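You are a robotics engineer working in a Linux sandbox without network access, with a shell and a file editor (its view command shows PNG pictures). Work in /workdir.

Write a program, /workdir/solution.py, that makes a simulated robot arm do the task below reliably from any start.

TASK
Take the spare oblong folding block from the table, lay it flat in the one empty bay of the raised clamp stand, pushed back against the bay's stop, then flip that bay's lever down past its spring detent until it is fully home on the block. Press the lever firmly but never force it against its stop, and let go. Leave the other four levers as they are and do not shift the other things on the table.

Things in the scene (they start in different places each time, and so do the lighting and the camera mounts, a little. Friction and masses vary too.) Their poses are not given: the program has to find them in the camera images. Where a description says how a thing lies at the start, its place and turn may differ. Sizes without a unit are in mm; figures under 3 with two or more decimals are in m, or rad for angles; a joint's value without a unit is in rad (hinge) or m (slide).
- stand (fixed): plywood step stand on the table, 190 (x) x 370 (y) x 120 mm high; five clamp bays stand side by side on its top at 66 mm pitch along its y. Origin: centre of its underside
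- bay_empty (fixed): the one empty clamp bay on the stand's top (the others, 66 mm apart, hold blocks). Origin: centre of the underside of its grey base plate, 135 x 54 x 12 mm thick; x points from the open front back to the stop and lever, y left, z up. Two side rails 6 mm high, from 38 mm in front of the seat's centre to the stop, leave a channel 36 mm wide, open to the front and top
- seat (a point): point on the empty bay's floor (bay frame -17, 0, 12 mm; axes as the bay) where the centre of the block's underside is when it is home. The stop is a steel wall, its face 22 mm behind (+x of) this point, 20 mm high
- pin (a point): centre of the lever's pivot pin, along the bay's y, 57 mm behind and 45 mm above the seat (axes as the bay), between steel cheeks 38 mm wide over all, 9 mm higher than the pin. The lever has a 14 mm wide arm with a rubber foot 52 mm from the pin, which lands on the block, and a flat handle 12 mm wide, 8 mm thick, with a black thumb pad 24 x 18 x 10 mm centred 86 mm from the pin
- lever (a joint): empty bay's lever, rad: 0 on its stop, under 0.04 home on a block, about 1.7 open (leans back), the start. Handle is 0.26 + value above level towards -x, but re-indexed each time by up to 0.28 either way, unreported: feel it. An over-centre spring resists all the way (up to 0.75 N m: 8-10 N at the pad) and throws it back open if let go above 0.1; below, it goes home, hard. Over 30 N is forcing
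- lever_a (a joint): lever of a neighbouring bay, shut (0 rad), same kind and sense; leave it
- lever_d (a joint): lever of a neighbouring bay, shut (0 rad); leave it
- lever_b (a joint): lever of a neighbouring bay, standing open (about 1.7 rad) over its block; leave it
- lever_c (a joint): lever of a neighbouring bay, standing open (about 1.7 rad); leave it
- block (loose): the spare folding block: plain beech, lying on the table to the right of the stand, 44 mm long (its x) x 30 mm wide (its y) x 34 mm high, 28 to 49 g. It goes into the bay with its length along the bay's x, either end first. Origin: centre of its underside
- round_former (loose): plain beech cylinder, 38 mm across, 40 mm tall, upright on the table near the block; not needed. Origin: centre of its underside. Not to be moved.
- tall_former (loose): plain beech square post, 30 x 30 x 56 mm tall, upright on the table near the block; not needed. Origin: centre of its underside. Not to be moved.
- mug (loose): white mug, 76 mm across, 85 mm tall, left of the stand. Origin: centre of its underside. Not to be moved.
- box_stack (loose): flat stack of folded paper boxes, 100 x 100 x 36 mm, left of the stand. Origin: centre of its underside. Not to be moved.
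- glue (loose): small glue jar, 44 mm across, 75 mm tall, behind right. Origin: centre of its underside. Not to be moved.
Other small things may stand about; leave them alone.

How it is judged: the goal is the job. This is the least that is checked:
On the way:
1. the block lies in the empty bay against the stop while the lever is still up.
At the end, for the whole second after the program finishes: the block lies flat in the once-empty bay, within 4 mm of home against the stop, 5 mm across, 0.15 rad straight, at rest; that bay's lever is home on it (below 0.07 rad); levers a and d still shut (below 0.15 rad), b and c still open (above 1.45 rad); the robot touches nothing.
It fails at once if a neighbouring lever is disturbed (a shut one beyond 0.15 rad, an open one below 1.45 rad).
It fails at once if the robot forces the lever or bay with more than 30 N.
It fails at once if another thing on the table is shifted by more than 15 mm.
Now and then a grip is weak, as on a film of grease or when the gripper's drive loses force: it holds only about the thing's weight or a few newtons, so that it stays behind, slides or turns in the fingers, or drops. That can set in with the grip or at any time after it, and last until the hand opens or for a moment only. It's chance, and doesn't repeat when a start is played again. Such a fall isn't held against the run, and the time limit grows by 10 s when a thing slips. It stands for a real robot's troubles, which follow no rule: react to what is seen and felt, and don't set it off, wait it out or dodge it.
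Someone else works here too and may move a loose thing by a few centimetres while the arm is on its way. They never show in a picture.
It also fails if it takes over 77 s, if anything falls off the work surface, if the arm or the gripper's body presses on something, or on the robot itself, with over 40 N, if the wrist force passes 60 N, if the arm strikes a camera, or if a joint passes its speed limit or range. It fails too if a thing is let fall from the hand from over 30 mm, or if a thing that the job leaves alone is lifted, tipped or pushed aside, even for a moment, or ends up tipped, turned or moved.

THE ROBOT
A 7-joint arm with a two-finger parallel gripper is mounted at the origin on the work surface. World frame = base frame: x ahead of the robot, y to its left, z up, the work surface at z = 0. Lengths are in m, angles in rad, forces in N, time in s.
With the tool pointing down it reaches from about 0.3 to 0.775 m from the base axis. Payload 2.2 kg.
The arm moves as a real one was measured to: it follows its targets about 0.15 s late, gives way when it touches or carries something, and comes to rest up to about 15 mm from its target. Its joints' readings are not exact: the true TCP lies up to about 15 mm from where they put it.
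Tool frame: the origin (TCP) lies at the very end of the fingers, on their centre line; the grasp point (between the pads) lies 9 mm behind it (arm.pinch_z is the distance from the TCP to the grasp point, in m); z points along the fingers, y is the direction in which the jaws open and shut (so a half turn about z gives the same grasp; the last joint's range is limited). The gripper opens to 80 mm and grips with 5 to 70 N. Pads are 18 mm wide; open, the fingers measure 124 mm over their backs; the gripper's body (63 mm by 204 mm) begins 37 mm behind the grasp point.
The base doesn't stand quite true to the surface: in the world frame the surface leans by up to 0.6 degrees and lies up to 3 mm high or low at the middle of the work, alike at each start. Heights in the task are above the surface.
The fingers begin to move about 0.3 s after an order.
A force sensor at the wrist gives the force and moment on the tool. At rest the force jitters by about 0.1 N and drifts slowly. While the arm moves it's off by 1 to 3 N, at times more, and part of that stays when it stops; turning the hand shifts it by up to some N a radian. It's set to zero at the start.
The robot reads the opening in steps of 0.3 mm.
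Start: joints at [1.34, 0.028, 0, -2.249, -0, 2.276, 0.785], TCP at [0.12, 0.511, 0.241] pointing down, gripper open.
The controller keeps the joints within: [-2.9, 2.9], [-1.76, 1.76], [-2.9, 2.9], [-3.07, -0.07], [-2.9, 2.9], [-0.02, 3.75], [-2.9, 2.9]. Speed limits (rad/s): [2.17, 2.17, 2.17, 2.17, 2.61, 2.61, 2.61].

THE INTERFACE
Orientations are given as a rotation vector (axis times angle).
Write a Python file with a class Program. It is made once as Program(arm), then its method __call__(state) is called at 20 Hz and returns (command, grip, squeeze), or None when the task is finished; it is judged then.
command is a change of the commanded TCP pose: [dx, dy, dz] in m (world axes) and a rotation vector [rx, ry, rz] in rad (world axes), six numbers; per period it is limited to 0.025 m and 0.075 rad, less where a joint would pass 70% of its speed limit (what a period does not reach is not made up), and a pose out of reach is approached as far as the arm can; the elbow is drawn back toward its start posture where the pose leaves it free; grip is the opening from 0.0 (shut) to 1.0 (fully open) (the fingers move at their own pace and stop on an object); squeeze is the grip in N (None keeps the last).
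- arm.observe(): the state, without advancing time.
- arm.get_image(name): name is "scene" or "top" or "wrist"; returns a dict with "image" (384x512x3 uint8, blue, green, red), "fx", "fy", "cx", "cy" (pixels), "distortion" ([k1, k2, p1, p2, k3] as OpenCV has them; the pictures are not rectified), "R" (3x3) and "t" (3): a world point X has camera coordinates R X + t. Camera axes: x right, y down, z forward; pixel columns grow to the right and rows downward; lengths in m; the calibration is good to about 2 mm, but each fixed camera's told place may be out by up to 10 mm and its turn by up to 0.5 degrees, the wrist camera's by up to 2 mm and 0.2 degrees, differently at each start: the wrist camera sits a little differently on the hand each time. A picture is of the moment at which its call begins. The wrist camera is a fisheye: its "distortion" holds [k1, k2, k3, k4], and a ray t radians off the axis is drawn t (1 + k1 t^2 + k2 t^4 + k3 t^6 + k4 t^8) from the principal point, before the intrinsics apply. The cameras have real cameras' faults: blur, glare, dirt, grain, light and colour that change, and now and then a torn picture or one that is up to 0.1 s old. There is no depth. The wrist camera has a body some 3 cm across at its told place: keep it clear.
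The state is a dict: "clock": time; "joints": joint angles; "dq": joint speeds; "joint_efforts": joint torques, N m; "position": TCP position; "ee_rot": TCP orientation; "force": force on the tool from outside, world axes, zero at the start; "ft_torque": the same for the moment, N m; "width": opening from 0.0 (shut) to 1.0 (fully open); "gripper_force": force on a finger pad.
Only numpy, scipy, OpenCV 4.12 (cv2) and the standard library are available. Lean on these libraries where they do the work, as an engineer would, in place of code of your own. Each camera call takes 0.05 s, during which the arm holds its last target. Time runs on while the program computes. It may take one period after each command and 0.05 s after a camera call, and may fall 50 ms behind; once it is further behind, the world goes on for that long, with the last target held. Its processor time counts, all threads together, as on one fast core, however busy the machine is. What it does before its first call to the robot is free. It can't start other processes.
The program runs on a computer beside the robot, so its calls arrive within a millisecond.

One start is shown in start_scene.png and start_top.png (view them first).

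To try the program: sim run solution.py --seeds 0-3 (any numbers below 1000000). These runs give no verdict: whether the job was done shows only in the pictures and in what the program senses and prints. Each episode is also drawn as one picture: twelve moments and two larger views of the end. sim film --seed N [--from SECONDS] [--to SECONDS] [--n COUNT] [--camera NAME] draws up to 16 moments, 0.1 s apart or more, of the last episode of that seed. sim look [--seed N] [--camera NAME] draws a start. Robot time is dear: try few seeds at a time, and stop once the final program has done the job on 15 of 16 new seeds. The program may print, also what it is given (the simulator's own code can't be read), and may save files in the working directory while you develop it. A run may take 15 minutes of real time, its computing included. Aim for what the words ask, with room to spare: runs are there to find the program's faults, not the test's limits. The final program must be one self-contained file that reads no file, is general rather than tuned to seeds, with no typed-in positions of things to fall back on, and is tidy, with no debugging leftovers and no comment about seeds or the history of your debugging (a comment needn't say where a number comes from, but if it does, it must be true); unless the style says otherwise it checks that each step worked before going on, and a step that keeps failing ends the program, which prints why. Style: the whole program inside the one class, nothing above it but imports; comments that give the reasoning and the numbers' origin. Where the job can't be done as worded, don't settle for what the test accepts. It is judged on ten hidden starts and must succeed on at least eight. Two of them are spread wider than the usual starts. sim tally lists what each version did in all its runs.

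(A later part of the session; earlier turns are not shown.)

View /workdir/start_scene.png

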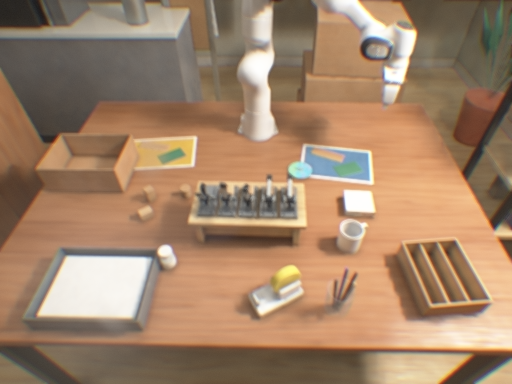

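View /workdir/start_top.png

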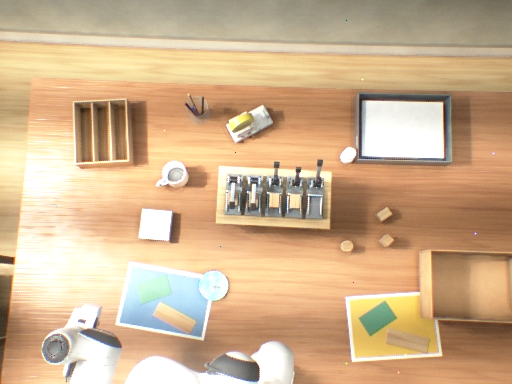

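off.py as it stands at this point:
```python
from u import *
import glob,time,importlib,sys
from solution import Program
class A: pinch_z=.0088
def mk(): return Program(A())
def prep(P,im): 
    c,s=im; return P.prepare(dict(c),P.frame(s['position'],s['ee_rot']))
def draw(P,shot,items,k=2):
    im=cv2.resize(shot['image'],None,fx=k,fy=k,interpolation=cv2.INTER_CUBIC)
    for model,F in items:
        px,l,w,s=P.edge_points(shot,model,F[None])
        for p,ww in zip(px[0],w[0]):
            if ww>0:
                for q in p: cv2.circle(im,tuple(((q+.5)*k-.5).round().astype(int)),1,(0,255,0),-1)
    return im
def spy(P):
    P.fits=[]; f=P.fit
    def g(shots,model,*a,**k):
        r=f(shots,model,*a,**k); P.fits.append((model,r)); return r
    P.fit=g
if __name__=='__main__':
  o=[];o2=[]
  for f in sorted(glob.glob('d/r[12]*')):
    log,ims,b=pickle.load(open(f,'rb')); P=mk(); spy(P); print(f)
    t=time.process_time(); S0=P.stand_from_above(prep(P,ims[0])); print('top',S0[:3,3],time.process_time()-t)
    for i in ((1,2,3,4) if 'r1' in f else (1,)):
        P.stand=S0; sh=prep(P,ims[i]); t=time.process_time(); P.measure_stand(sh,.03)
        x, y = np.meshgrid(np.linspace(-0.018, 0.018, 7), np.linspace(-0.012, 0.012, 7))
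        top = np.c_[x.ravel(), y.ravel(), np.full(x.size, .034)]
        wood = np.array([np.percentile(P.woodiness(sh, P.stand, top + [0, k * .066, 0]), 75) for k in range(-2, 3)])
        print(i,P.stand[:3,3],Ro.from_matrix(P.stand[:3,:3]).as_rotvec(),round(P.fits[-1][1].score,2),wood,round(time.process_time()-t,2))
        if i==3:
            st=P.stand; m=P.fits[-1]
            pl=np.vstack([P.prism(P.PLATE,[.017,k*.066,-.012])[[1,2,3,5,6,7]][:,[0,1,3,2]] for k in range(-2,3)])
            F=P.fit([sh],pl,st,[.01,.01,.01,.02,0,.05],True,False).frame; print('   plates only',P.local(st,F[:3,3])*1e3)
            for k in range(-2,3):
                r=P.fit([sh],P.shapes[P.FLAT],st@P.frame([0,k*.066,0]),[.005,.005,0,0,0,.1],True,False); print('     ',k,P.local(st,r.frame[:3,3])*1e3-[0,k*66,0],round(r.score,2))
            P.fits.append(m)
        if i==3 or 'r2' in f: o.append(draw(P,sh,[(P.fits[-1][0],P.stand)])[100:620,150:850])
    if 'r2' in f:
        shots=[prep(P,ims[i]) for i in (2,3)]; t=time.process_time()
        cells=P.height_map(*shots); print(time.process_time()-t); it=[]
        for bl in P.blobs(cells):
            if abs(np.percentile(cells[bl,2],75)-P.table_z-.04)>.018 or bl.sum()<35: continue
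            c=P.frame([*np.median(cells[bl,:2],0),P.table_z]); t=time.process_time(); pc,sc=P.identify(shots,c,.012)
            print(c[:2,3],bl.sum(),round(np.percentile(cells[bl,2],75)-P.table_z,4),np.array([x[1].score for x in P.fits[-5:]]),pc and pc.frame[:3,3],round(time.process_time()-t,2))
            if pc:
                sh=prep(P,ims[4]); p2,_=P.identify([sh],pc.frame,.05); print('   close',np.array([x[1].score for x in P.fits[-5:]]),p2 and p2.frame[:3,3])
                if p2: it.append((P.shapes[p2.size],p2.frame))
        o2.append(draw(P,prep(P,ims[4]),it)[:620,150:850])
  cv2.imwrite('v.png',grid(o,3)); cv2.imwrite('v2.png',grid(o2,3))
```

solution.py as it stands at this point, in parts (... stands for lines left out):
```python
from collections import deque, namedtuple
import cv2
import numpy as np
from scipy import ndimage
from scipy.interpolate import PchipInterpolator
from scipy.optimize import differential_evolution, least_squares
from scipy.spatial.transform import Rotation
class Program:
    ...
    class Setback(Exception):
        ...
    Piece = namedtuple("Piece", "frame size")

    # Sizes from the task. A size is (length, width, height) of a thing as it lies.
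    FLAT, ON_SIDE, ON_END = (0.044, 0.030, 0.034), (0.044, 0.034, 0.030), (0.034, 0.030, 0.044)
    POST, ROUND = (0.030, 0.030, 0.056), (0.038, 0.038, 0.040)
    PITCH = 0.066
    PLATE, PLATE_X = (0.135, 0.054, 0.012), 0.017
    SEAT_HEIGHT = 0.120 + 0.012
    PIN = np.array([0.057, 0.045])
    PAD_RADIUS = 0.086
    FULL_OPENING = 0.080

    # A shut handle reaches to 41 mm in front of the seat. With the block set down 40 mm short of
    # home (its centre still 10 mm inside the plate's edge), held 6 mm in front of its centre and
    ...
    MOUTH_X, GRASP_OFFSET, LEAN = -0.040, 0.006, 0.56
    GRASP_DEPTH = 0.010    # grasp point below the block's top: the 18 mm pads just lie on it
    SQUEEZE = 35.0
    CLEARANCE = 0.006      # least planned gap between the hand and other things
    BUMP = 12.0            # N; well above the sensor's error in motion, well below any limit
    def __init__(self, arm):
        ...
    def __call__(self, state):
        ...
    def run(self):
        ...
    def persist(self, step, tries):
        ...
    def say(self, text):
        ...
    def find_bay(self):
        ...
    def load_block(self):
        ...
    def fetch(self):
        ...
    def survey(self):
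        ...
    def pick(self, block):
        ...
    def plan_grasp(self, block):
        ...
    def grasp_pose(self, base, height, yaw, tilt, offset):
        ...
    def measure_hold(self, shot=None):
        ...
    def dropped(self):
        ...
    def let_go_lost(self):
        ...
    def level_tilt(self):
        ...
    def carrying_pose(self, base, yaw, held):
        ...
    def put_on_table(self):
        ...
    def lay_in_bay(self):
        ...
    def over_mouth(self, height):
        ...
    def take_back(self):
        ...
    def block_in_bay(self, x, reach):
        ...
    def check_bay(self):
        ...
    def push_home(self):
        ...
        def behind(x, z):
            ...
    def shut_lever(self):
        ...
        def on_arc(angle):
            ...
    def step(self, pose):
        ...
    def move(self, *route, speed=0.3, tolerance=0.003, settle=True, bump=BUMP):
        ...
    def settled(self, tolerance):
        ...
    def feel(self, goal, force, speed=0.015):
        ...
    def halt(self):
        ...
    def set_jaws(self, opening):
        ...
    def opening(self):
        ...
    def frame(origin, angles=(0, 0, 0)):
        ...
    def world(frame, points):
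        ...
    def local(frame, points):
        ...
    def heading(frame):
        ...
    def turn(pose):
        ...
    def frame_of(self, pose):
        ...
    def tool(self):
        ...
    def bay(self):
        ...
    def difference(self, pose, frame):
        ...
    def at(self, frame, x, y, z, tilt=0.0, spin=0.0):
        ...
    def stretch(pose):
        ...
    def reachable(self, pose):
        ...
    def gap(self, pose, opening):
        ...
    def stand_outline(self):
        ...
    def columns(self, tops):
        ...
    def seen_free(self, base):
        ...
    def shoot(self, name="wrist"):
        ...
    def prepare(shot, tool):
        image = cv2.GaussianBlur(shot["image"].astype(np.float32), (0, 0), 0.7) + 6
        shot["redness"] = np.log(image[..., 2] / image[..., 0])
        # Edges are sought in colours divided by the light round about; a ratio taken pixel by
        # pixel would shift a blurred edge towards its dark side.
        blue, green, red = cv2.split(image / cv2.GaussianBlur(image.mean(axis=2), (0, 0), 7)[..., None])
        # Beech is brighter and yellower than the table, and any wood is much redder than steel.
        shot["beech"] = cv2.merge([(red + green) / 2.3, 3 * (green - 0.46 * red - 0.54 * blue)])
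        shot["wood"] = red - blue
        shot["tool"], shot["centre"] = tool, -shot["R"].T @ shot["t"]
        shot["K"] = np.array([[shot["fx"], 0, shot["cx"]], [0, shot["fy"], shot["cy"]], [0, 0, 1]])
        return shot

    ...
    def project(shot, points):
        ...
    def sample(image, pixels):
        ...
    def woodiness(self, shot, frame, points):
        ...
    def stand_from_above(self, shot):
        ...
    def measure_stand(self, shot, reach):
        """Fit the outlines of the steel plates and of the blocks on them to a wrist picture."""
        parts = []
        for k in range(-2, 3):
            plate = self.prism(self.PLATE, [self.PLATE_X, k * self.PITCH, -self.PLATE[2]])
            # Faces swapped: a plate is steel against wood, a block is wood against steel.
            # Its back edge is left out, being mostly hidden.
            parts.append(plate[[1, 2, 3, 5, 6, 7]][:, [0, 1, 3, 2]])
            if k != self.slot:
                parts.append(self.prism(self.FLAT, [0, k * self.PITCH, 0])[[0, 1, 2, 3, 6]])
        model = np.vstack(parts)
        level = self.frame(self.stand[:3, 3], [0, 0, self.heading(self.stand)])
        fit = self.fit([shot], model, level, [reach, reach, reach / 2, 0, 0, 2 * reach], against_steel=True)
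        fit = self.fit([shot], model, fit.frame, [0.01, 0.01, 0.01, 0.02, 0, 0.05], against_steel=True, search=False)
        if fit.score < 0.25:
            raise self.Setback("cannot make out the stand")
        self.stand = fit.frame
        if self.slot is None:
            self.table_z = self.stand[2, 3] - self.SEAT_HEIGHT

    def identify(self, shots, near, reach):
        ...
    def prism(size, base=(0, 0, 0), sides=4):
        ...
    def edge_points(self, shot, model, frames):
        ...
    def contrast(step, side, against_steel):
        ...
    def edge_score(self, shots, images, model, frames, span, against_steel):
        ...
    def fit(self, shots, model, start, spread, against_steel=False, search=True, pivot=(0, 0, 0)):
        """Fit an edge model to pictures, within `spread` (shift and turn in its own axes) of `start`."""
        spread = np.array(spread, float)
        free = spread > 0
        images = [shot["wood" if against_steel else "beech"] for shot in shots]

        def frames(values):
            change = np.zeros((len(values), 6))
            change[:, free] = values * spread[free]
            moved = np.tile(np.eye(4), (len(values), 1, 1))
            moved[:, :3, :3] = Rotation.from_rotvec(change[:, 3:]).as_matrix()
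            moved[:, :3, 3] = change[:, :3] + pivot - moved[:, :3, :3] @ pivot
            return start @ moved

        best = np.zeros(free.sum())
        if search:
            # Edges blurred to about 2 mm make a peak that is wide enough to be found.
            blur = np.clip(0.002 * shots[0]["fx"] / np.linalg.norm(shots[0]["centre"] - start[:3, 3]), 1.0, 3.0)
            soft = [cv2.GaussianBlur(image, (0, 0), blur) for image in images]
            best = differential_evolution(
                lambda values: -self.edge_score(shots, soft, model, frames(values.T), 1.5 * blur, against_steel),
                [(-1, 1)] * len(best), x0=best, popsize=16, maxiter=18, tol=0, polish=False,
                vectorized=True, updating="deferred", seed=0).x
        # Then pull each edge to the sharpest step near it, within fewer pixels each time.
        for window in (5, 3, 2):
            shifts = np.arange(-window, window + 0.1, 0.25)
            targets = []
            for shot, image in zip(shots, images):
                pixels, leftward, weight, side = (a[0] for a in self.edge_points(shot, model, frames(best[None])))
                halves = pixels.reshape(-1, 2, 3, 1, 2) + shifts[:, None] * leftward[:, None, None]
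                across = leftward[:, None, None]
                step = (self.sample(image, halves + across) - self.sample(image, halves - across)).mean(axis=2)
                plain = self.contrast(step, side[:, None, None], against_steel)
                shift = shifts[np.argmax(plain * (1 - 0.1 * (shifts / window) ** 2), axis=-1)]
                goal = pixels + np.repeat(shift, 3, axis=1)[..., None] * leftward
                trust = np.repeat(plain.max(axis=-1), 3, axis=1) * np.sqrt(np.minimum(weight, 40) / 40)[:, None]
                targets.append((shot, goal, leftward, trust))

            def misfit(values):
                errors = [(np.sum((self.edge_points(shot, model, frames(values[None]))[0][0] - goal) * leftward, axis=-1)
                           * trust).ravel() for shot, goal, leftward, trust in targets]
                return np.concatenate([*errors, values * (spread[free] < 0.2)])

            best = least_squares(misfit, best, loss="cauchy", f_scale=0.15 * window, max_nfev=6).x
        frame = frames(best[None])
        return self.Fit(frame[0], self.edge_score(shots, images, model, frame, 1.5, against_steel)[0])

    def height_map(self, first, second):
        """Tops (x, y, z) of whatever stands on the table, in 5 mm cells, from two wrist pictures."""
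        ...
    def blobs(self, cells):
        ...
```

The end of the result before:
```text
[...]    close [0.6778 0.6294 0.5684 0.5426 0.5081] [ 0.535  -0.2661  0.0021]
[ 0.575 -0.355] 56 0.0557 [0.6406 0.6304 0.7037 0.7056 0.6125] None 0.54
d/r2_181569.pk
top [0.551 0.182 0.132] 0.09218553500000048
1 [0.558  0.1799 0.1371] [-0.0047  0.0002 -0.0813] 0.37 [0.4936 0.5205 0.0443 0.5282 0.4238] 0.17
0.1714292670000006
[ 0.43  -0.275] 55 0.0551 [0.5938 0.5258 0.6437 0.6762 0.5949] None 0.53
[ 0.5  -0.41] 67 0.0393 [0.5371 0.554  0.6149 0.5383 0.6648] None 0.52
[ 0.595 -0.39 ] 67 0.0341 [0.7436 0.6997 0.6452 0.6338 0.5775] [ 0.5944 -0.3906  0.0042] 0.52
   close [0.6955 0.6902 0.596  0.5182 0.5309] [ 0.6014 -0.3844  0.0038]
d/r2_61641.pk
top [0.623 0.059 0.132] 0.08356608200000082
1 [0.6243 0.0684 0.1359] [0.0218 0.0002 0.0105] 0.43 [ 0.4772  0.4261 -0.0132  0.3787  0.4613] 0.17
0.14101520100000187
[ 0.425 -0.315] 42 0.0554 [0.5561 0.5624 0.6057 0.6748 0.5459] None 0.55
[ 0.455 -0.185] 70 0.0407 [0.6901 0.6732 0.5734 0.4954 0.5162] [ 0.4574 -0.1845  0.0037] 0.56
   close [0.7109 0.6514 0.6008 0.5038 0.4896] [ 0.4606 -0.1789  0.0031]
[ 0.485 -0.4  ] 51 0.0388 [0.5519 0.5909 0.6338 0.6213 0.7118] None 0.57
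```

```bash
cd /workdir; cat > t4.py <<'E'
from off import *
o=[]
for f in sorted(glob.glob('d/r1*')):
    log,ims,b=pickle.load(open(f,'rb')); P=mk(); spy(P)
    P.stand=P.stand_from_above(prep(P,ims[0])); sh=prep(P,ims[3]); P.measure_stand(sh,.03)
    sh2=dict(sh,image=np.clip((sh['image']/np.percentile(sh['image'][80:240,100:400],97))**.6*255,0,255).astype(np.uint8))
    o.append(draw(P,sh2,[(P.fits[-1][0],P.stand)],4)[340:1040,320:1620])
    sh2=dict(sh,image=cv2.cvtColor(np.clip(sh['wood']*200+60,0,255).astype(np.uint8),cv2.COLOR_GRAY2BGR))
    o.append(draw(P,sh2,[(P.fits[-1][0],P.stand)],4)[340:1040,320:1220])
cv2.imwrite('v.png',np.vstack([np.hstack(o[i:i+2]) for i in (0,2,4)]))
E
python3 t4.py
```

View /workdir/v.png

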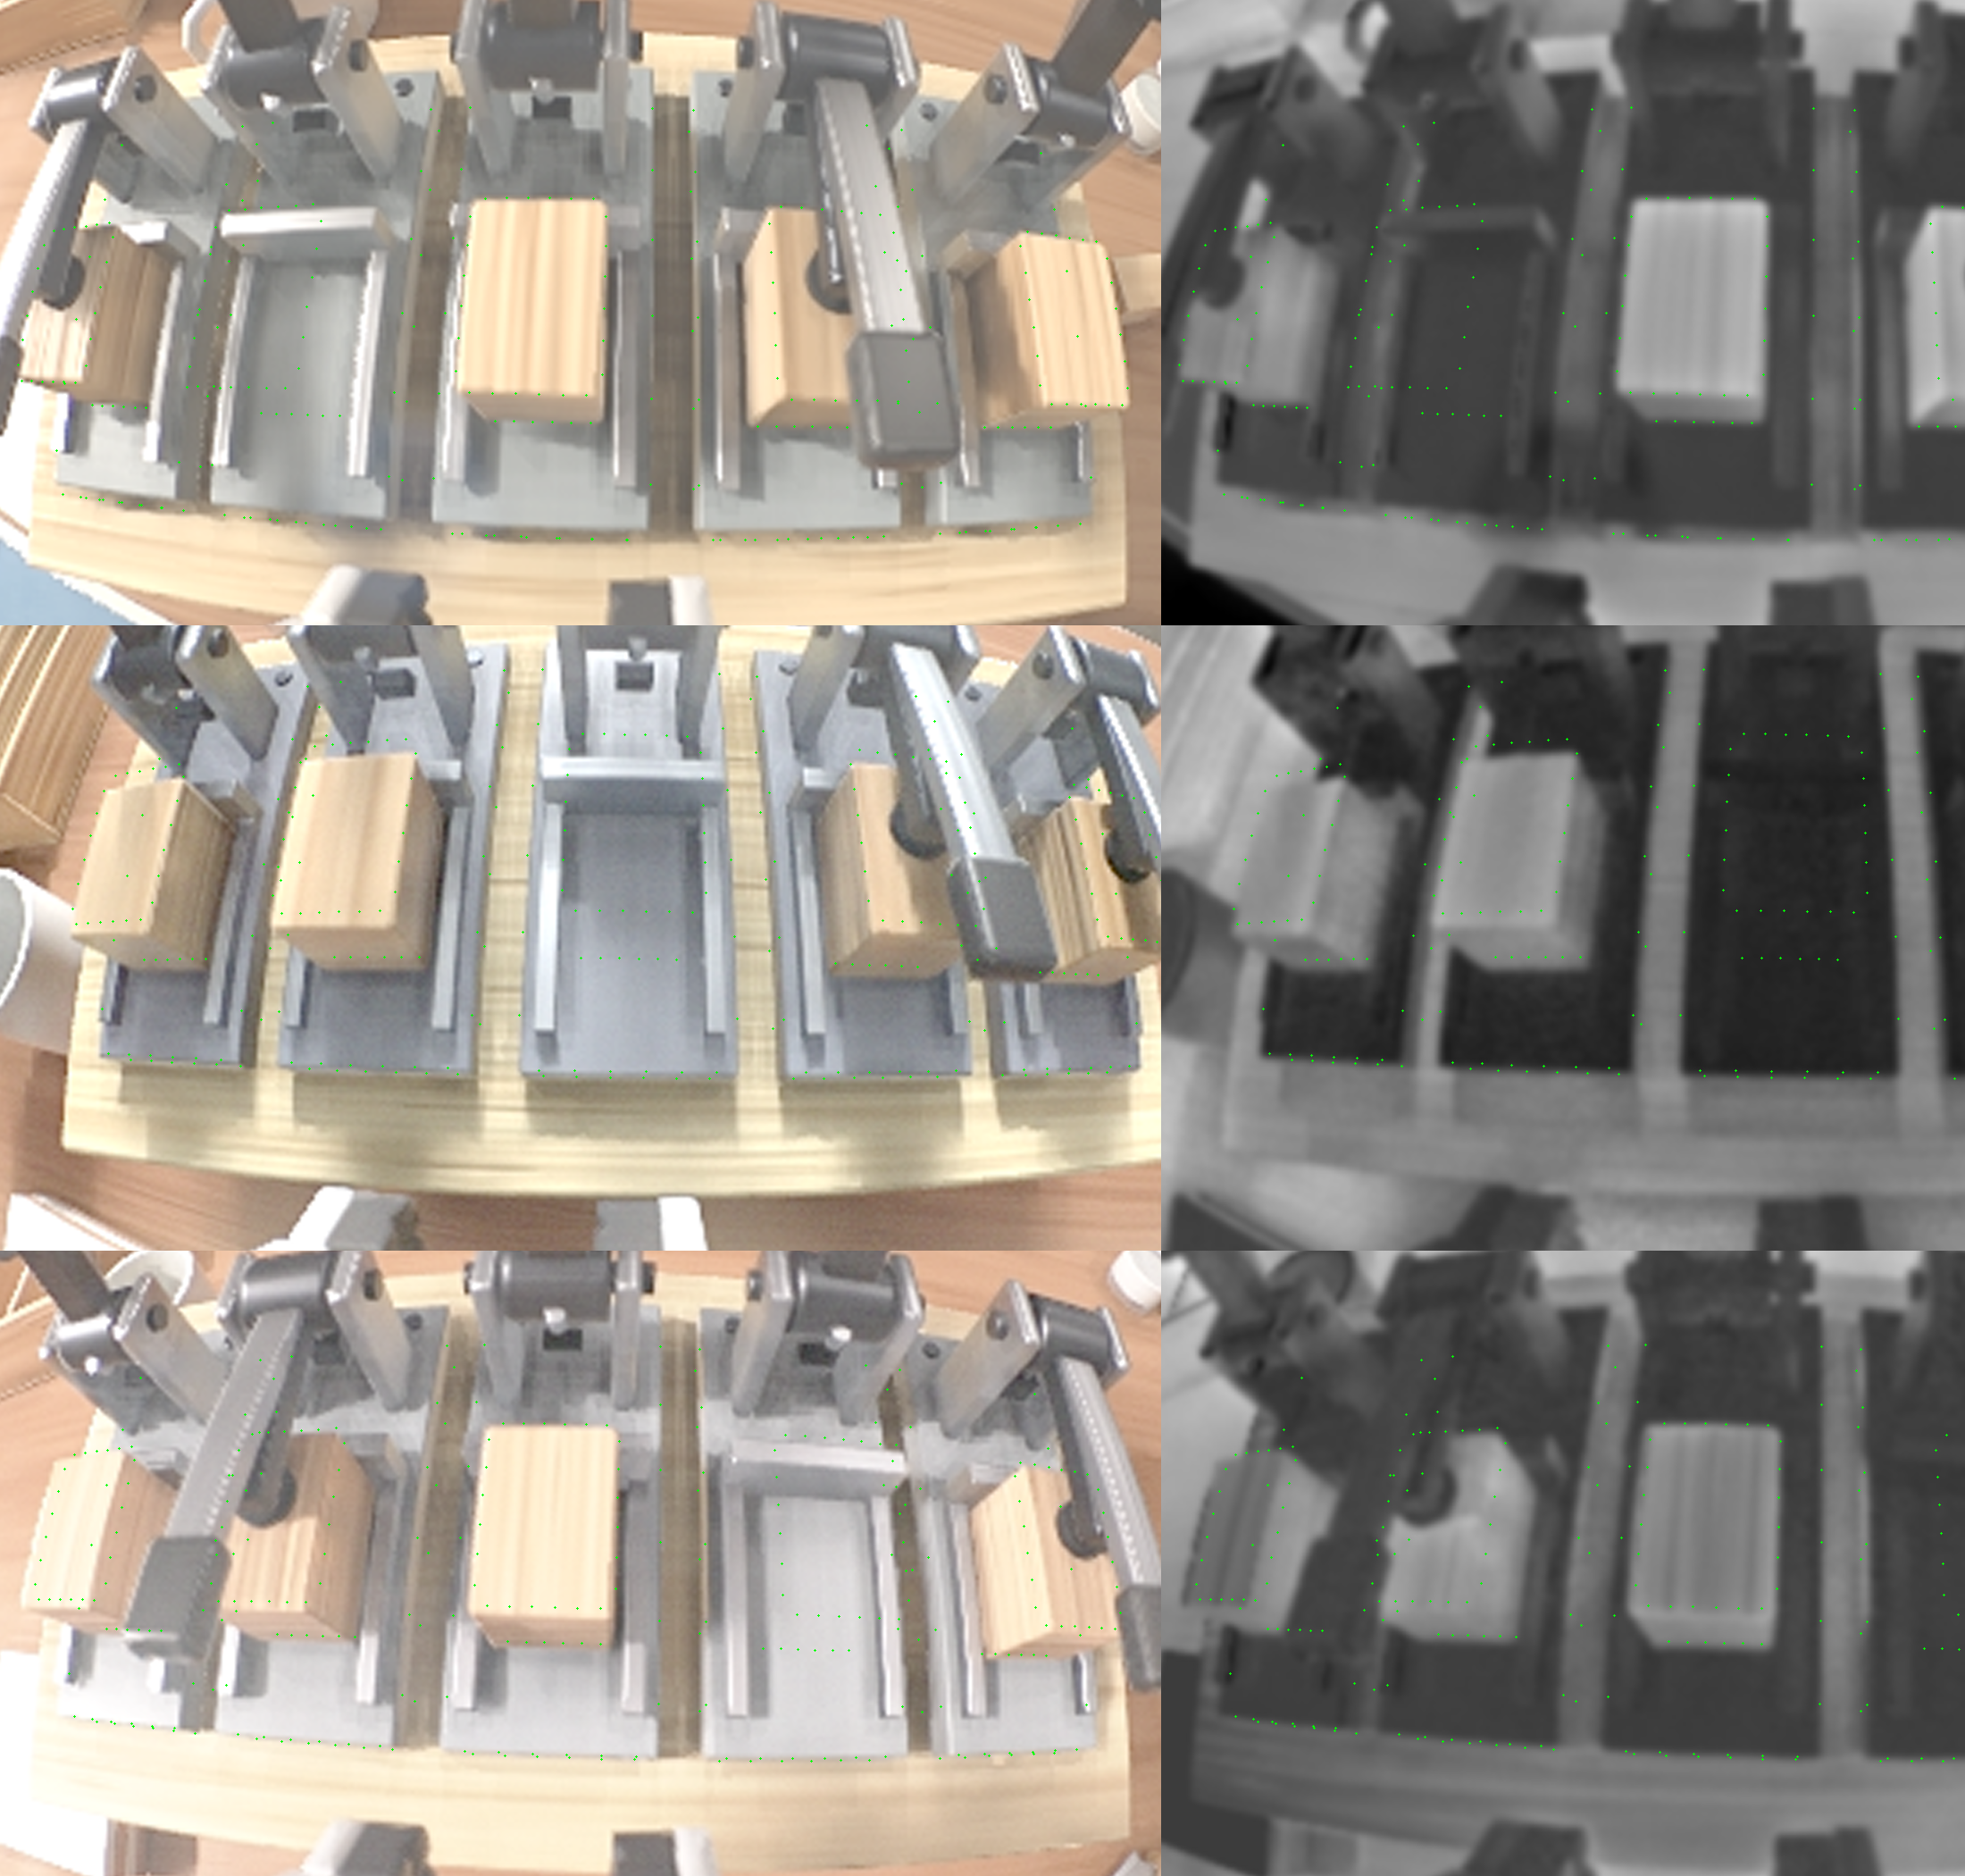

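```bash
cd /workdir; python3 - <<'E'
s=open('solution.py').read()
s=s.replace('''        shot["wood"] = red - blue
''','').replace('shot["wood" if','shot["redness" if')
s=s.replace("def misfit(values):\n","def misfit(change):\n                values = best + change\n")
s=s.replace('best = least_squares(misfit, best, loss="cauchy", f_scale=0.15 * window, max_nfev=6).x','best = best + least_squares(misfit, 0 * best, loss="soft_l1", f_scale=0.1 * window, max_nfev=8, xtol=1e-3).x')
s=s.replace("for window in (5, 3, 2):","for window in (5, 4, 3, 2):")
open('solution.py','w').write(s)
E
cat > t5.py <<'E'
from off import *
for f in sorted(glob.glob('d/r[12]*')):
    log,ims,b=pickle.load(open(f,'rb')); P=mk(); spy(P)
    S=P.stand_from_above(prep(P,ims[0]))
    for i in ((1,2,3,4) if 'r1' in f else (1,)):
      P.stand=S; sh=prep(P,ims[i]); P.measure_stand(sh,.03); st=P.stand
      pl=np.vstack([P.prism(P.PLATE,[.017,k*.066,-.012])[[1,2,3,5,6,7]][:,[0,1,3,2]] for k in range(-2,3)])
      F=P.fit([sh],pl,st,[.01,.01,.01,.02,0,.05],True,False).frame; print(f,i,st[:3,3],Ro.from_matrix(st[:3,:3]).as_rotvec(),round(P.fits[-2][1].score,2),'plates only',P.local(st,F[:3,3])*1e3)
      o=[]
      for k in range(-2,3):
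        r=P.fit([sh],P.shapes[P.FLAT][[0,1,2,3,6]],F@P.frame([0,k*.066,0]),[.005,.005,0,0,0,0],True,False)
        if r.score>.45:o.append((P.local(F,r.frame[:3,3])*1e3-[0,k*66,0])[:2].round(1))
      print('     ',*o)
E
python3 t5.py
```

```text
d/r1_127479.pk 1 [0.4533 0.1211 0.1388] [0.0193 0.0007 0.0733] 0.46 plates only [ 0.5895 -0.4876  3.3288]
      [-3.1  1.3]
d/r1_127479.pk 2 [0.4517 0.1258 0.1344] [-0.0047 -0.0002  0.0729] 0.35 plates only [ 1.7065 -0.2132  6.2363]
      [-3.8 -1.2]
d/r1_127479.pk 3 [0.4515 0.1248 0.1337] [0.0005 0.     0.0764] 0.38 plates only [ 1.1262 -0.1242  1.3753]
      [-2.3  0. ]
d/r1_127479.pk 4 [0.4572 0.1214 0.1432] [0.0123 0.0004 0.0586] 0.35 plates only [ 1.3647 -0.2693  1.0397]
      [-3.5  0.2]
d/r1_142638.pk 1 [0.6333 0.116  0.137 ] [-0.0098 -0.0006  0.1143] 0.5 plates only [0.756  0.1723 4.4506]
      [-4.8 -2.4]
d/r1_142638.pk 2 [0.6324 0.1205 0.1334] [0.016  0.001  0.1227] 0.38 plates only [ 0.2922 -0.0459  9.2202]
      [-4.3 12.5] [-3.6  4.5]
d/r1_142638.pk 3 [0.6332 0.1209 0.1361] [-0.0025 -0.0002  0.123 ] 0.37 plates only [ 0.5621 -0.2474  1.4852]
      [-4.2  1. ] [-4.2  9. ] [-3.8  1.4]
d/r1_142638.pk 4 [0.6335 0.1141 0.1397] [-0.002  -0.0001  0.1044] 0.47 plates only [1.5293 0.2183 1.7348]
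      [-2.4 13.1]
d/r1_166506.pk 1 [0.4843 0.1604 0.1371] [-0.      0.     -0.0533] 0.45 plates only [1.1204 0.0724 5.5913]
      [-4.  -0.9]
d/r1_166506.pk 2 [0.4824 0.1631 0.1349] [ 0.0177 -0.0004 -0.0447] 0.35 plates only [1.5168 0.384  3.9687]
      [-3.  9.] [-3.1 -0.4]
d/r1_166506.pk 3 [0.4838 0.1612 0.1325] [ 0.0047 -0.0001 -0.0468] 0.36 plates only [0.5786 0.7647 4.2505]
      [-3.3  4.3] [-3.  -0.6]
d/r1_166506.pk 4 [0.486  0.1592 0.1411] [ 0.0042 -0.0001 -0.0616] 0.4 plates only [ 0.0359 -0.0595 -1.3553]
      [-3.5 -0.9]
d/r2_100584.pk 1 [0.5765 0.0938 0.1348] [ 0.0027 -0.0002 -0.1401] 0.49 plates only [ 0.9596 -0.205   2.0427]
      [-2.3  4.4] [-2.1 -0.5] [-2.6  1.8] [-2.3 -5.7]
d/r2_118632.pk 1 [0.616  0.1173 0.1385] [ 0.0185 -0.0005 -0.055 ] 0.48 plates only [ 0.5995 -0.2187  0.8933]
      [-2.   4.7] [-2.3 -6. ] [-3.2  0.1]
d/r2_127479.pk 1 [0.4515 0.1255 0.1343] [-0.0085 -0.0003  0.0739] 0.34 plates only [ 2.0434 -0.1573  4.6915]
      [-3.9 -0.7]
d/r2_181494.pk 1 [0.475  0.183  0.1368] [ 0.0135 -0.0007 -0.0975] 0.42 plates only [1.4727 0.0406 6.1553]
      [-4.   0.8]
d/r2_181569.pk 1 [0.5578 0.1803 0.1374] [-0.0032  0.0001 -0.0816] 0.44 plates only [ 0.738  -0.0849  2.0502]
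      [-3.   0.7]
d/r2_61641.pk 1 [0.624  0.069  0.1372] [0.0162 0.0001 0.012 ] 0.44 plates only [ 1.3696 -0.6811  5.3108]
      [-3.   7.5] [-4.1 -0.1]
```

```bash
cd /workdir; python3 - <<'E'
s=open('solution.py').read()
a=s.index('        parts = []\n'); b=s.index('        level = self.frame(self.stand')
s=s[:a]+'''        eye = self.local(self.stand, shot["centre"])
        parts = []
        for k in range(-2, 3):
            y = k * self.PITCH
            # Of a plate, only the bare front part is never hidden. Its flanks mirror the plywood,
            # so only the top edge that is turned away counts. The faces are swapped because a
            # plate is steel against wood, and a block is wood against steel.
            apron = self.prism((0.03, *self.PLATE[1:]), [self.PLATE_X - self.PLATE[0] / 2 + 0.015, y, -self.PLATE[2]])
            parts.append(apron[[1, 2, 3, 6] if abs(y - eye[1]) < 0.1 else [2, 6]][:, [0, 1, 3, 2]])
            if k != self.slot:
                parts.append(self.prism(self.FLAT, [self.OTHERS_X, y, 0])[[0, 1, 2, 3, 6]])
        model = np.vstack(parts)
'''+s[b:]
s=s.replace("    SEAT_HEIGHT =","    OTHERS_X = -0.002      # measured in wrist pictures: the other bays' blocks lie short of their stops\n    SEAT_HEIGHT =")
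s=s.replace('loss="soft_l1", f_scale=0.1 * window','loss="cauchy", f_scale=0.1 * window')
open('solution.py','w').write(s)
E
cat > t5.py <<'E'
from off import *
o=[]
for f in sorted(glob.glob('d/r[12]*')):
    log,ims,b=pickle.load(open(f,'rb')); P=mk(); spy(P)
    S=P.stand_from_above(prep(P,ims[0]))
    for i in ((1,2,3,4) if 'r1' in f else (1,)):
      P.stand=S; sh=prep(P,ims[i]); P.measure_stand(sh,.03); st=P.stand; m,r=P.fits[-1]
      if i==3:
        sh2=dict(sh,image=np.clip((sh['image']/np.percentile(sh['image'][80:240,100:400],97))**.8*220,0,255).astype(np.uint8))
        o.append(draw(P,sh2,[(m,st)],4)[440:1040,320:1620])
      isb=(m[:,0,2]>.01)|(np.abs(m[:,0,0]+.024)<.0015)&(np.abs(m[:,1,0]+.024)<.0015)
      F=P.fit([sh],m[~isb],st,[.01,.01,0,0,0,0],True,False).frame
      G=P.fit([sh],m[isb],st,[.01,.01,0,0,0,0],True,False).frame
      H=P.fit([sh],m[isb],st,[.01,.01,.01,0,0,0],True,False).frame
      print(f,i,st[:3,3],Ro.from_matrix(st[:3,:3]).as_rotvec(),round(r.score,2),'plates',(P.local(st,F[:3,3])*1e3).round(1),'blocks',(P.local(st,G[:3,3])*1e3).round(1),(P.local(st,H[:3,3])*1e3).round(1))
cv2.imwrite('v.png',np.vstack(o))
E
python3 t5.py
```

View /workdir/v.png

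```text
d/r1_127479.pk 1 [0.4542 0.1208 0.138 ] [0.0004 0.     0.072 ] 0.49 plates [0.1 0.2 0. ] blocks [-0.4 -0.7 -0. ] [-1.6  0.9  4. ]
d/r1_127479.pk 2 [0.4528 0.1257 0.1337] [-0.0156 -0.0006  0.0787] 0.45 plates [ 0.1  0.2 -0. ] blocks [-0.1 -0.2 -0. ] [-0.1 -0.1  0.2]
d/r1_127479.pk 3 [0.4525 0.1248 0.1344] [-0.0013 -0.0001  0.0779] 0.45 plates [ 0.1  0.  -0. ] blocks [-0.1 -0.1 -0. ] [-0.5 -0.2  1.1]
d/r1_127479.pk 4 [0.4561 0.1208 0.1399] [-0.0024 -0.0001  0.0639] 0.46 plates [ 0.4 -0.3 -0. ] blocks [-1.   0.1 -0. ] [-0.3  0.3  1.5]
d/r1_142638.pk 1 [0.6355 0.1163 0.1326] [-0.0006 -0.      0.1145] 0.45 plates [ 0.3 -0.2 -0. ] blocks [-0.7  0.2 -0. ] [-1.5 -0.3  2. ]
d/r1_142638.pk 2 [0.6329 0.1206 0.1345] [0.0038 0.0002 0.1203] 0.43 plates [-0. -0.  0.] blocks [ 0.   7.9 -0. ] [-0.6  6.8  2.1]
d/r1_142638.pk 3 [0.6341 0.1207 0.1343] [-0.0035 -0.0002  0.1218] 0.42 plates [ 0.2 -0.   0. ] blocks [-1.   3.5  0. ] [-2.3  1.6  3.2]
d/r1_142638.pk 4 [0.6324 0.1132 0.1362] [0.0009 0.     0.1042] 0.43 plates [0.5 0.1 0. ] blocks [-0.7 -0.1 -0. ] [ -8.7   5.9 -21.1]
d/r1_166506.pk 1 [0.4856 0.1601 0.1367] [ 0.0005 -0.     -0.0515] 0.46 plates [ 0.5  0.2 -0. ] blocks [-0.7 -1.1 -0. ] [-1.1 -1.3  1.3]
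d/r1_166506.pk 2 [0.4836 0.1633 0.135 ] [-0.     0.    -0.048] 0.4 plates [ 0.1  0.  -0. ] blocks [-0.3 -1.5  0. ] [-0.4 -1.5  0.9]
d/r1_166506.pk 3 [0.4844 0.1615 0.134 ] [ 0.017  -0.0004 -0.0471] 0.44 plates [0.1 0.2 0. ] blocks [-0.1 -0.3 -0. ] [ 0.1 -0.2 -0.8]
d/r1_166506.pk 4 [0.4867 0.1587 0.1419] [ 0.0189 -0.0006 -0.0696] 0.42 plates [ 0.3 -0.1 -0. ] blocks [-1.   0.5 -0. ] [-0.   0.2  2.3]
d/r2_100584.pk 1 [0.5774 0.0942 0.1361] [-0.0108  0.0008 -0.141 ] 0.51 plates [ 0.  -0.1  0. ] blocks [-0.2 -0.   0. ] [ 1.1  0.7 -5.7]
d/r2_118632.pk 1 [0.6165 0.1172 0.1399] [ 0.0214 -0.0006 -0.0541] 0.51 plates [ 0.1 -0.2  0. ] blocks [-0.3  0.  -0. ] [-0.5 -0.1  0.8]
d/r2_127479.pk 1 [0.4527 0.1252 0.134 ] [-0.0273 -0.001   0.0766] 0.44 plates [0.5 0.1 0. ] blocks [-0.2 -0.1 -0. ] [-0.1 -0.   0.2]
d/r2_181494.pk 1 [0.4759 0.1834 0.1372] [ 0.0014 -0.0001 -0.0983] 0.47 plates [ 0.2 -0.5  0. ] blocks [-0.4  0.1 -0. ] [-0.4  0.2  0.2]
d/r2_181569.pk 1 [0.5583 0.1801 0.1366] [-0.0003  0.     -0.084 ] 0.41 plates [ 0.1 -0.2  0. ] blocks [-0.6  7.  -0. ] [-0.2  7.3 -2. ]
d/r2_61641.pk 1 [0.6249 0.0688 0.137 ] [0.0135 0.0001 0.0101] 0.45 plates [ 0.1 -0.2  0. ] blocks [-0.3  2.4 -0. ] [-0.1  3.5 -1.8]
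```

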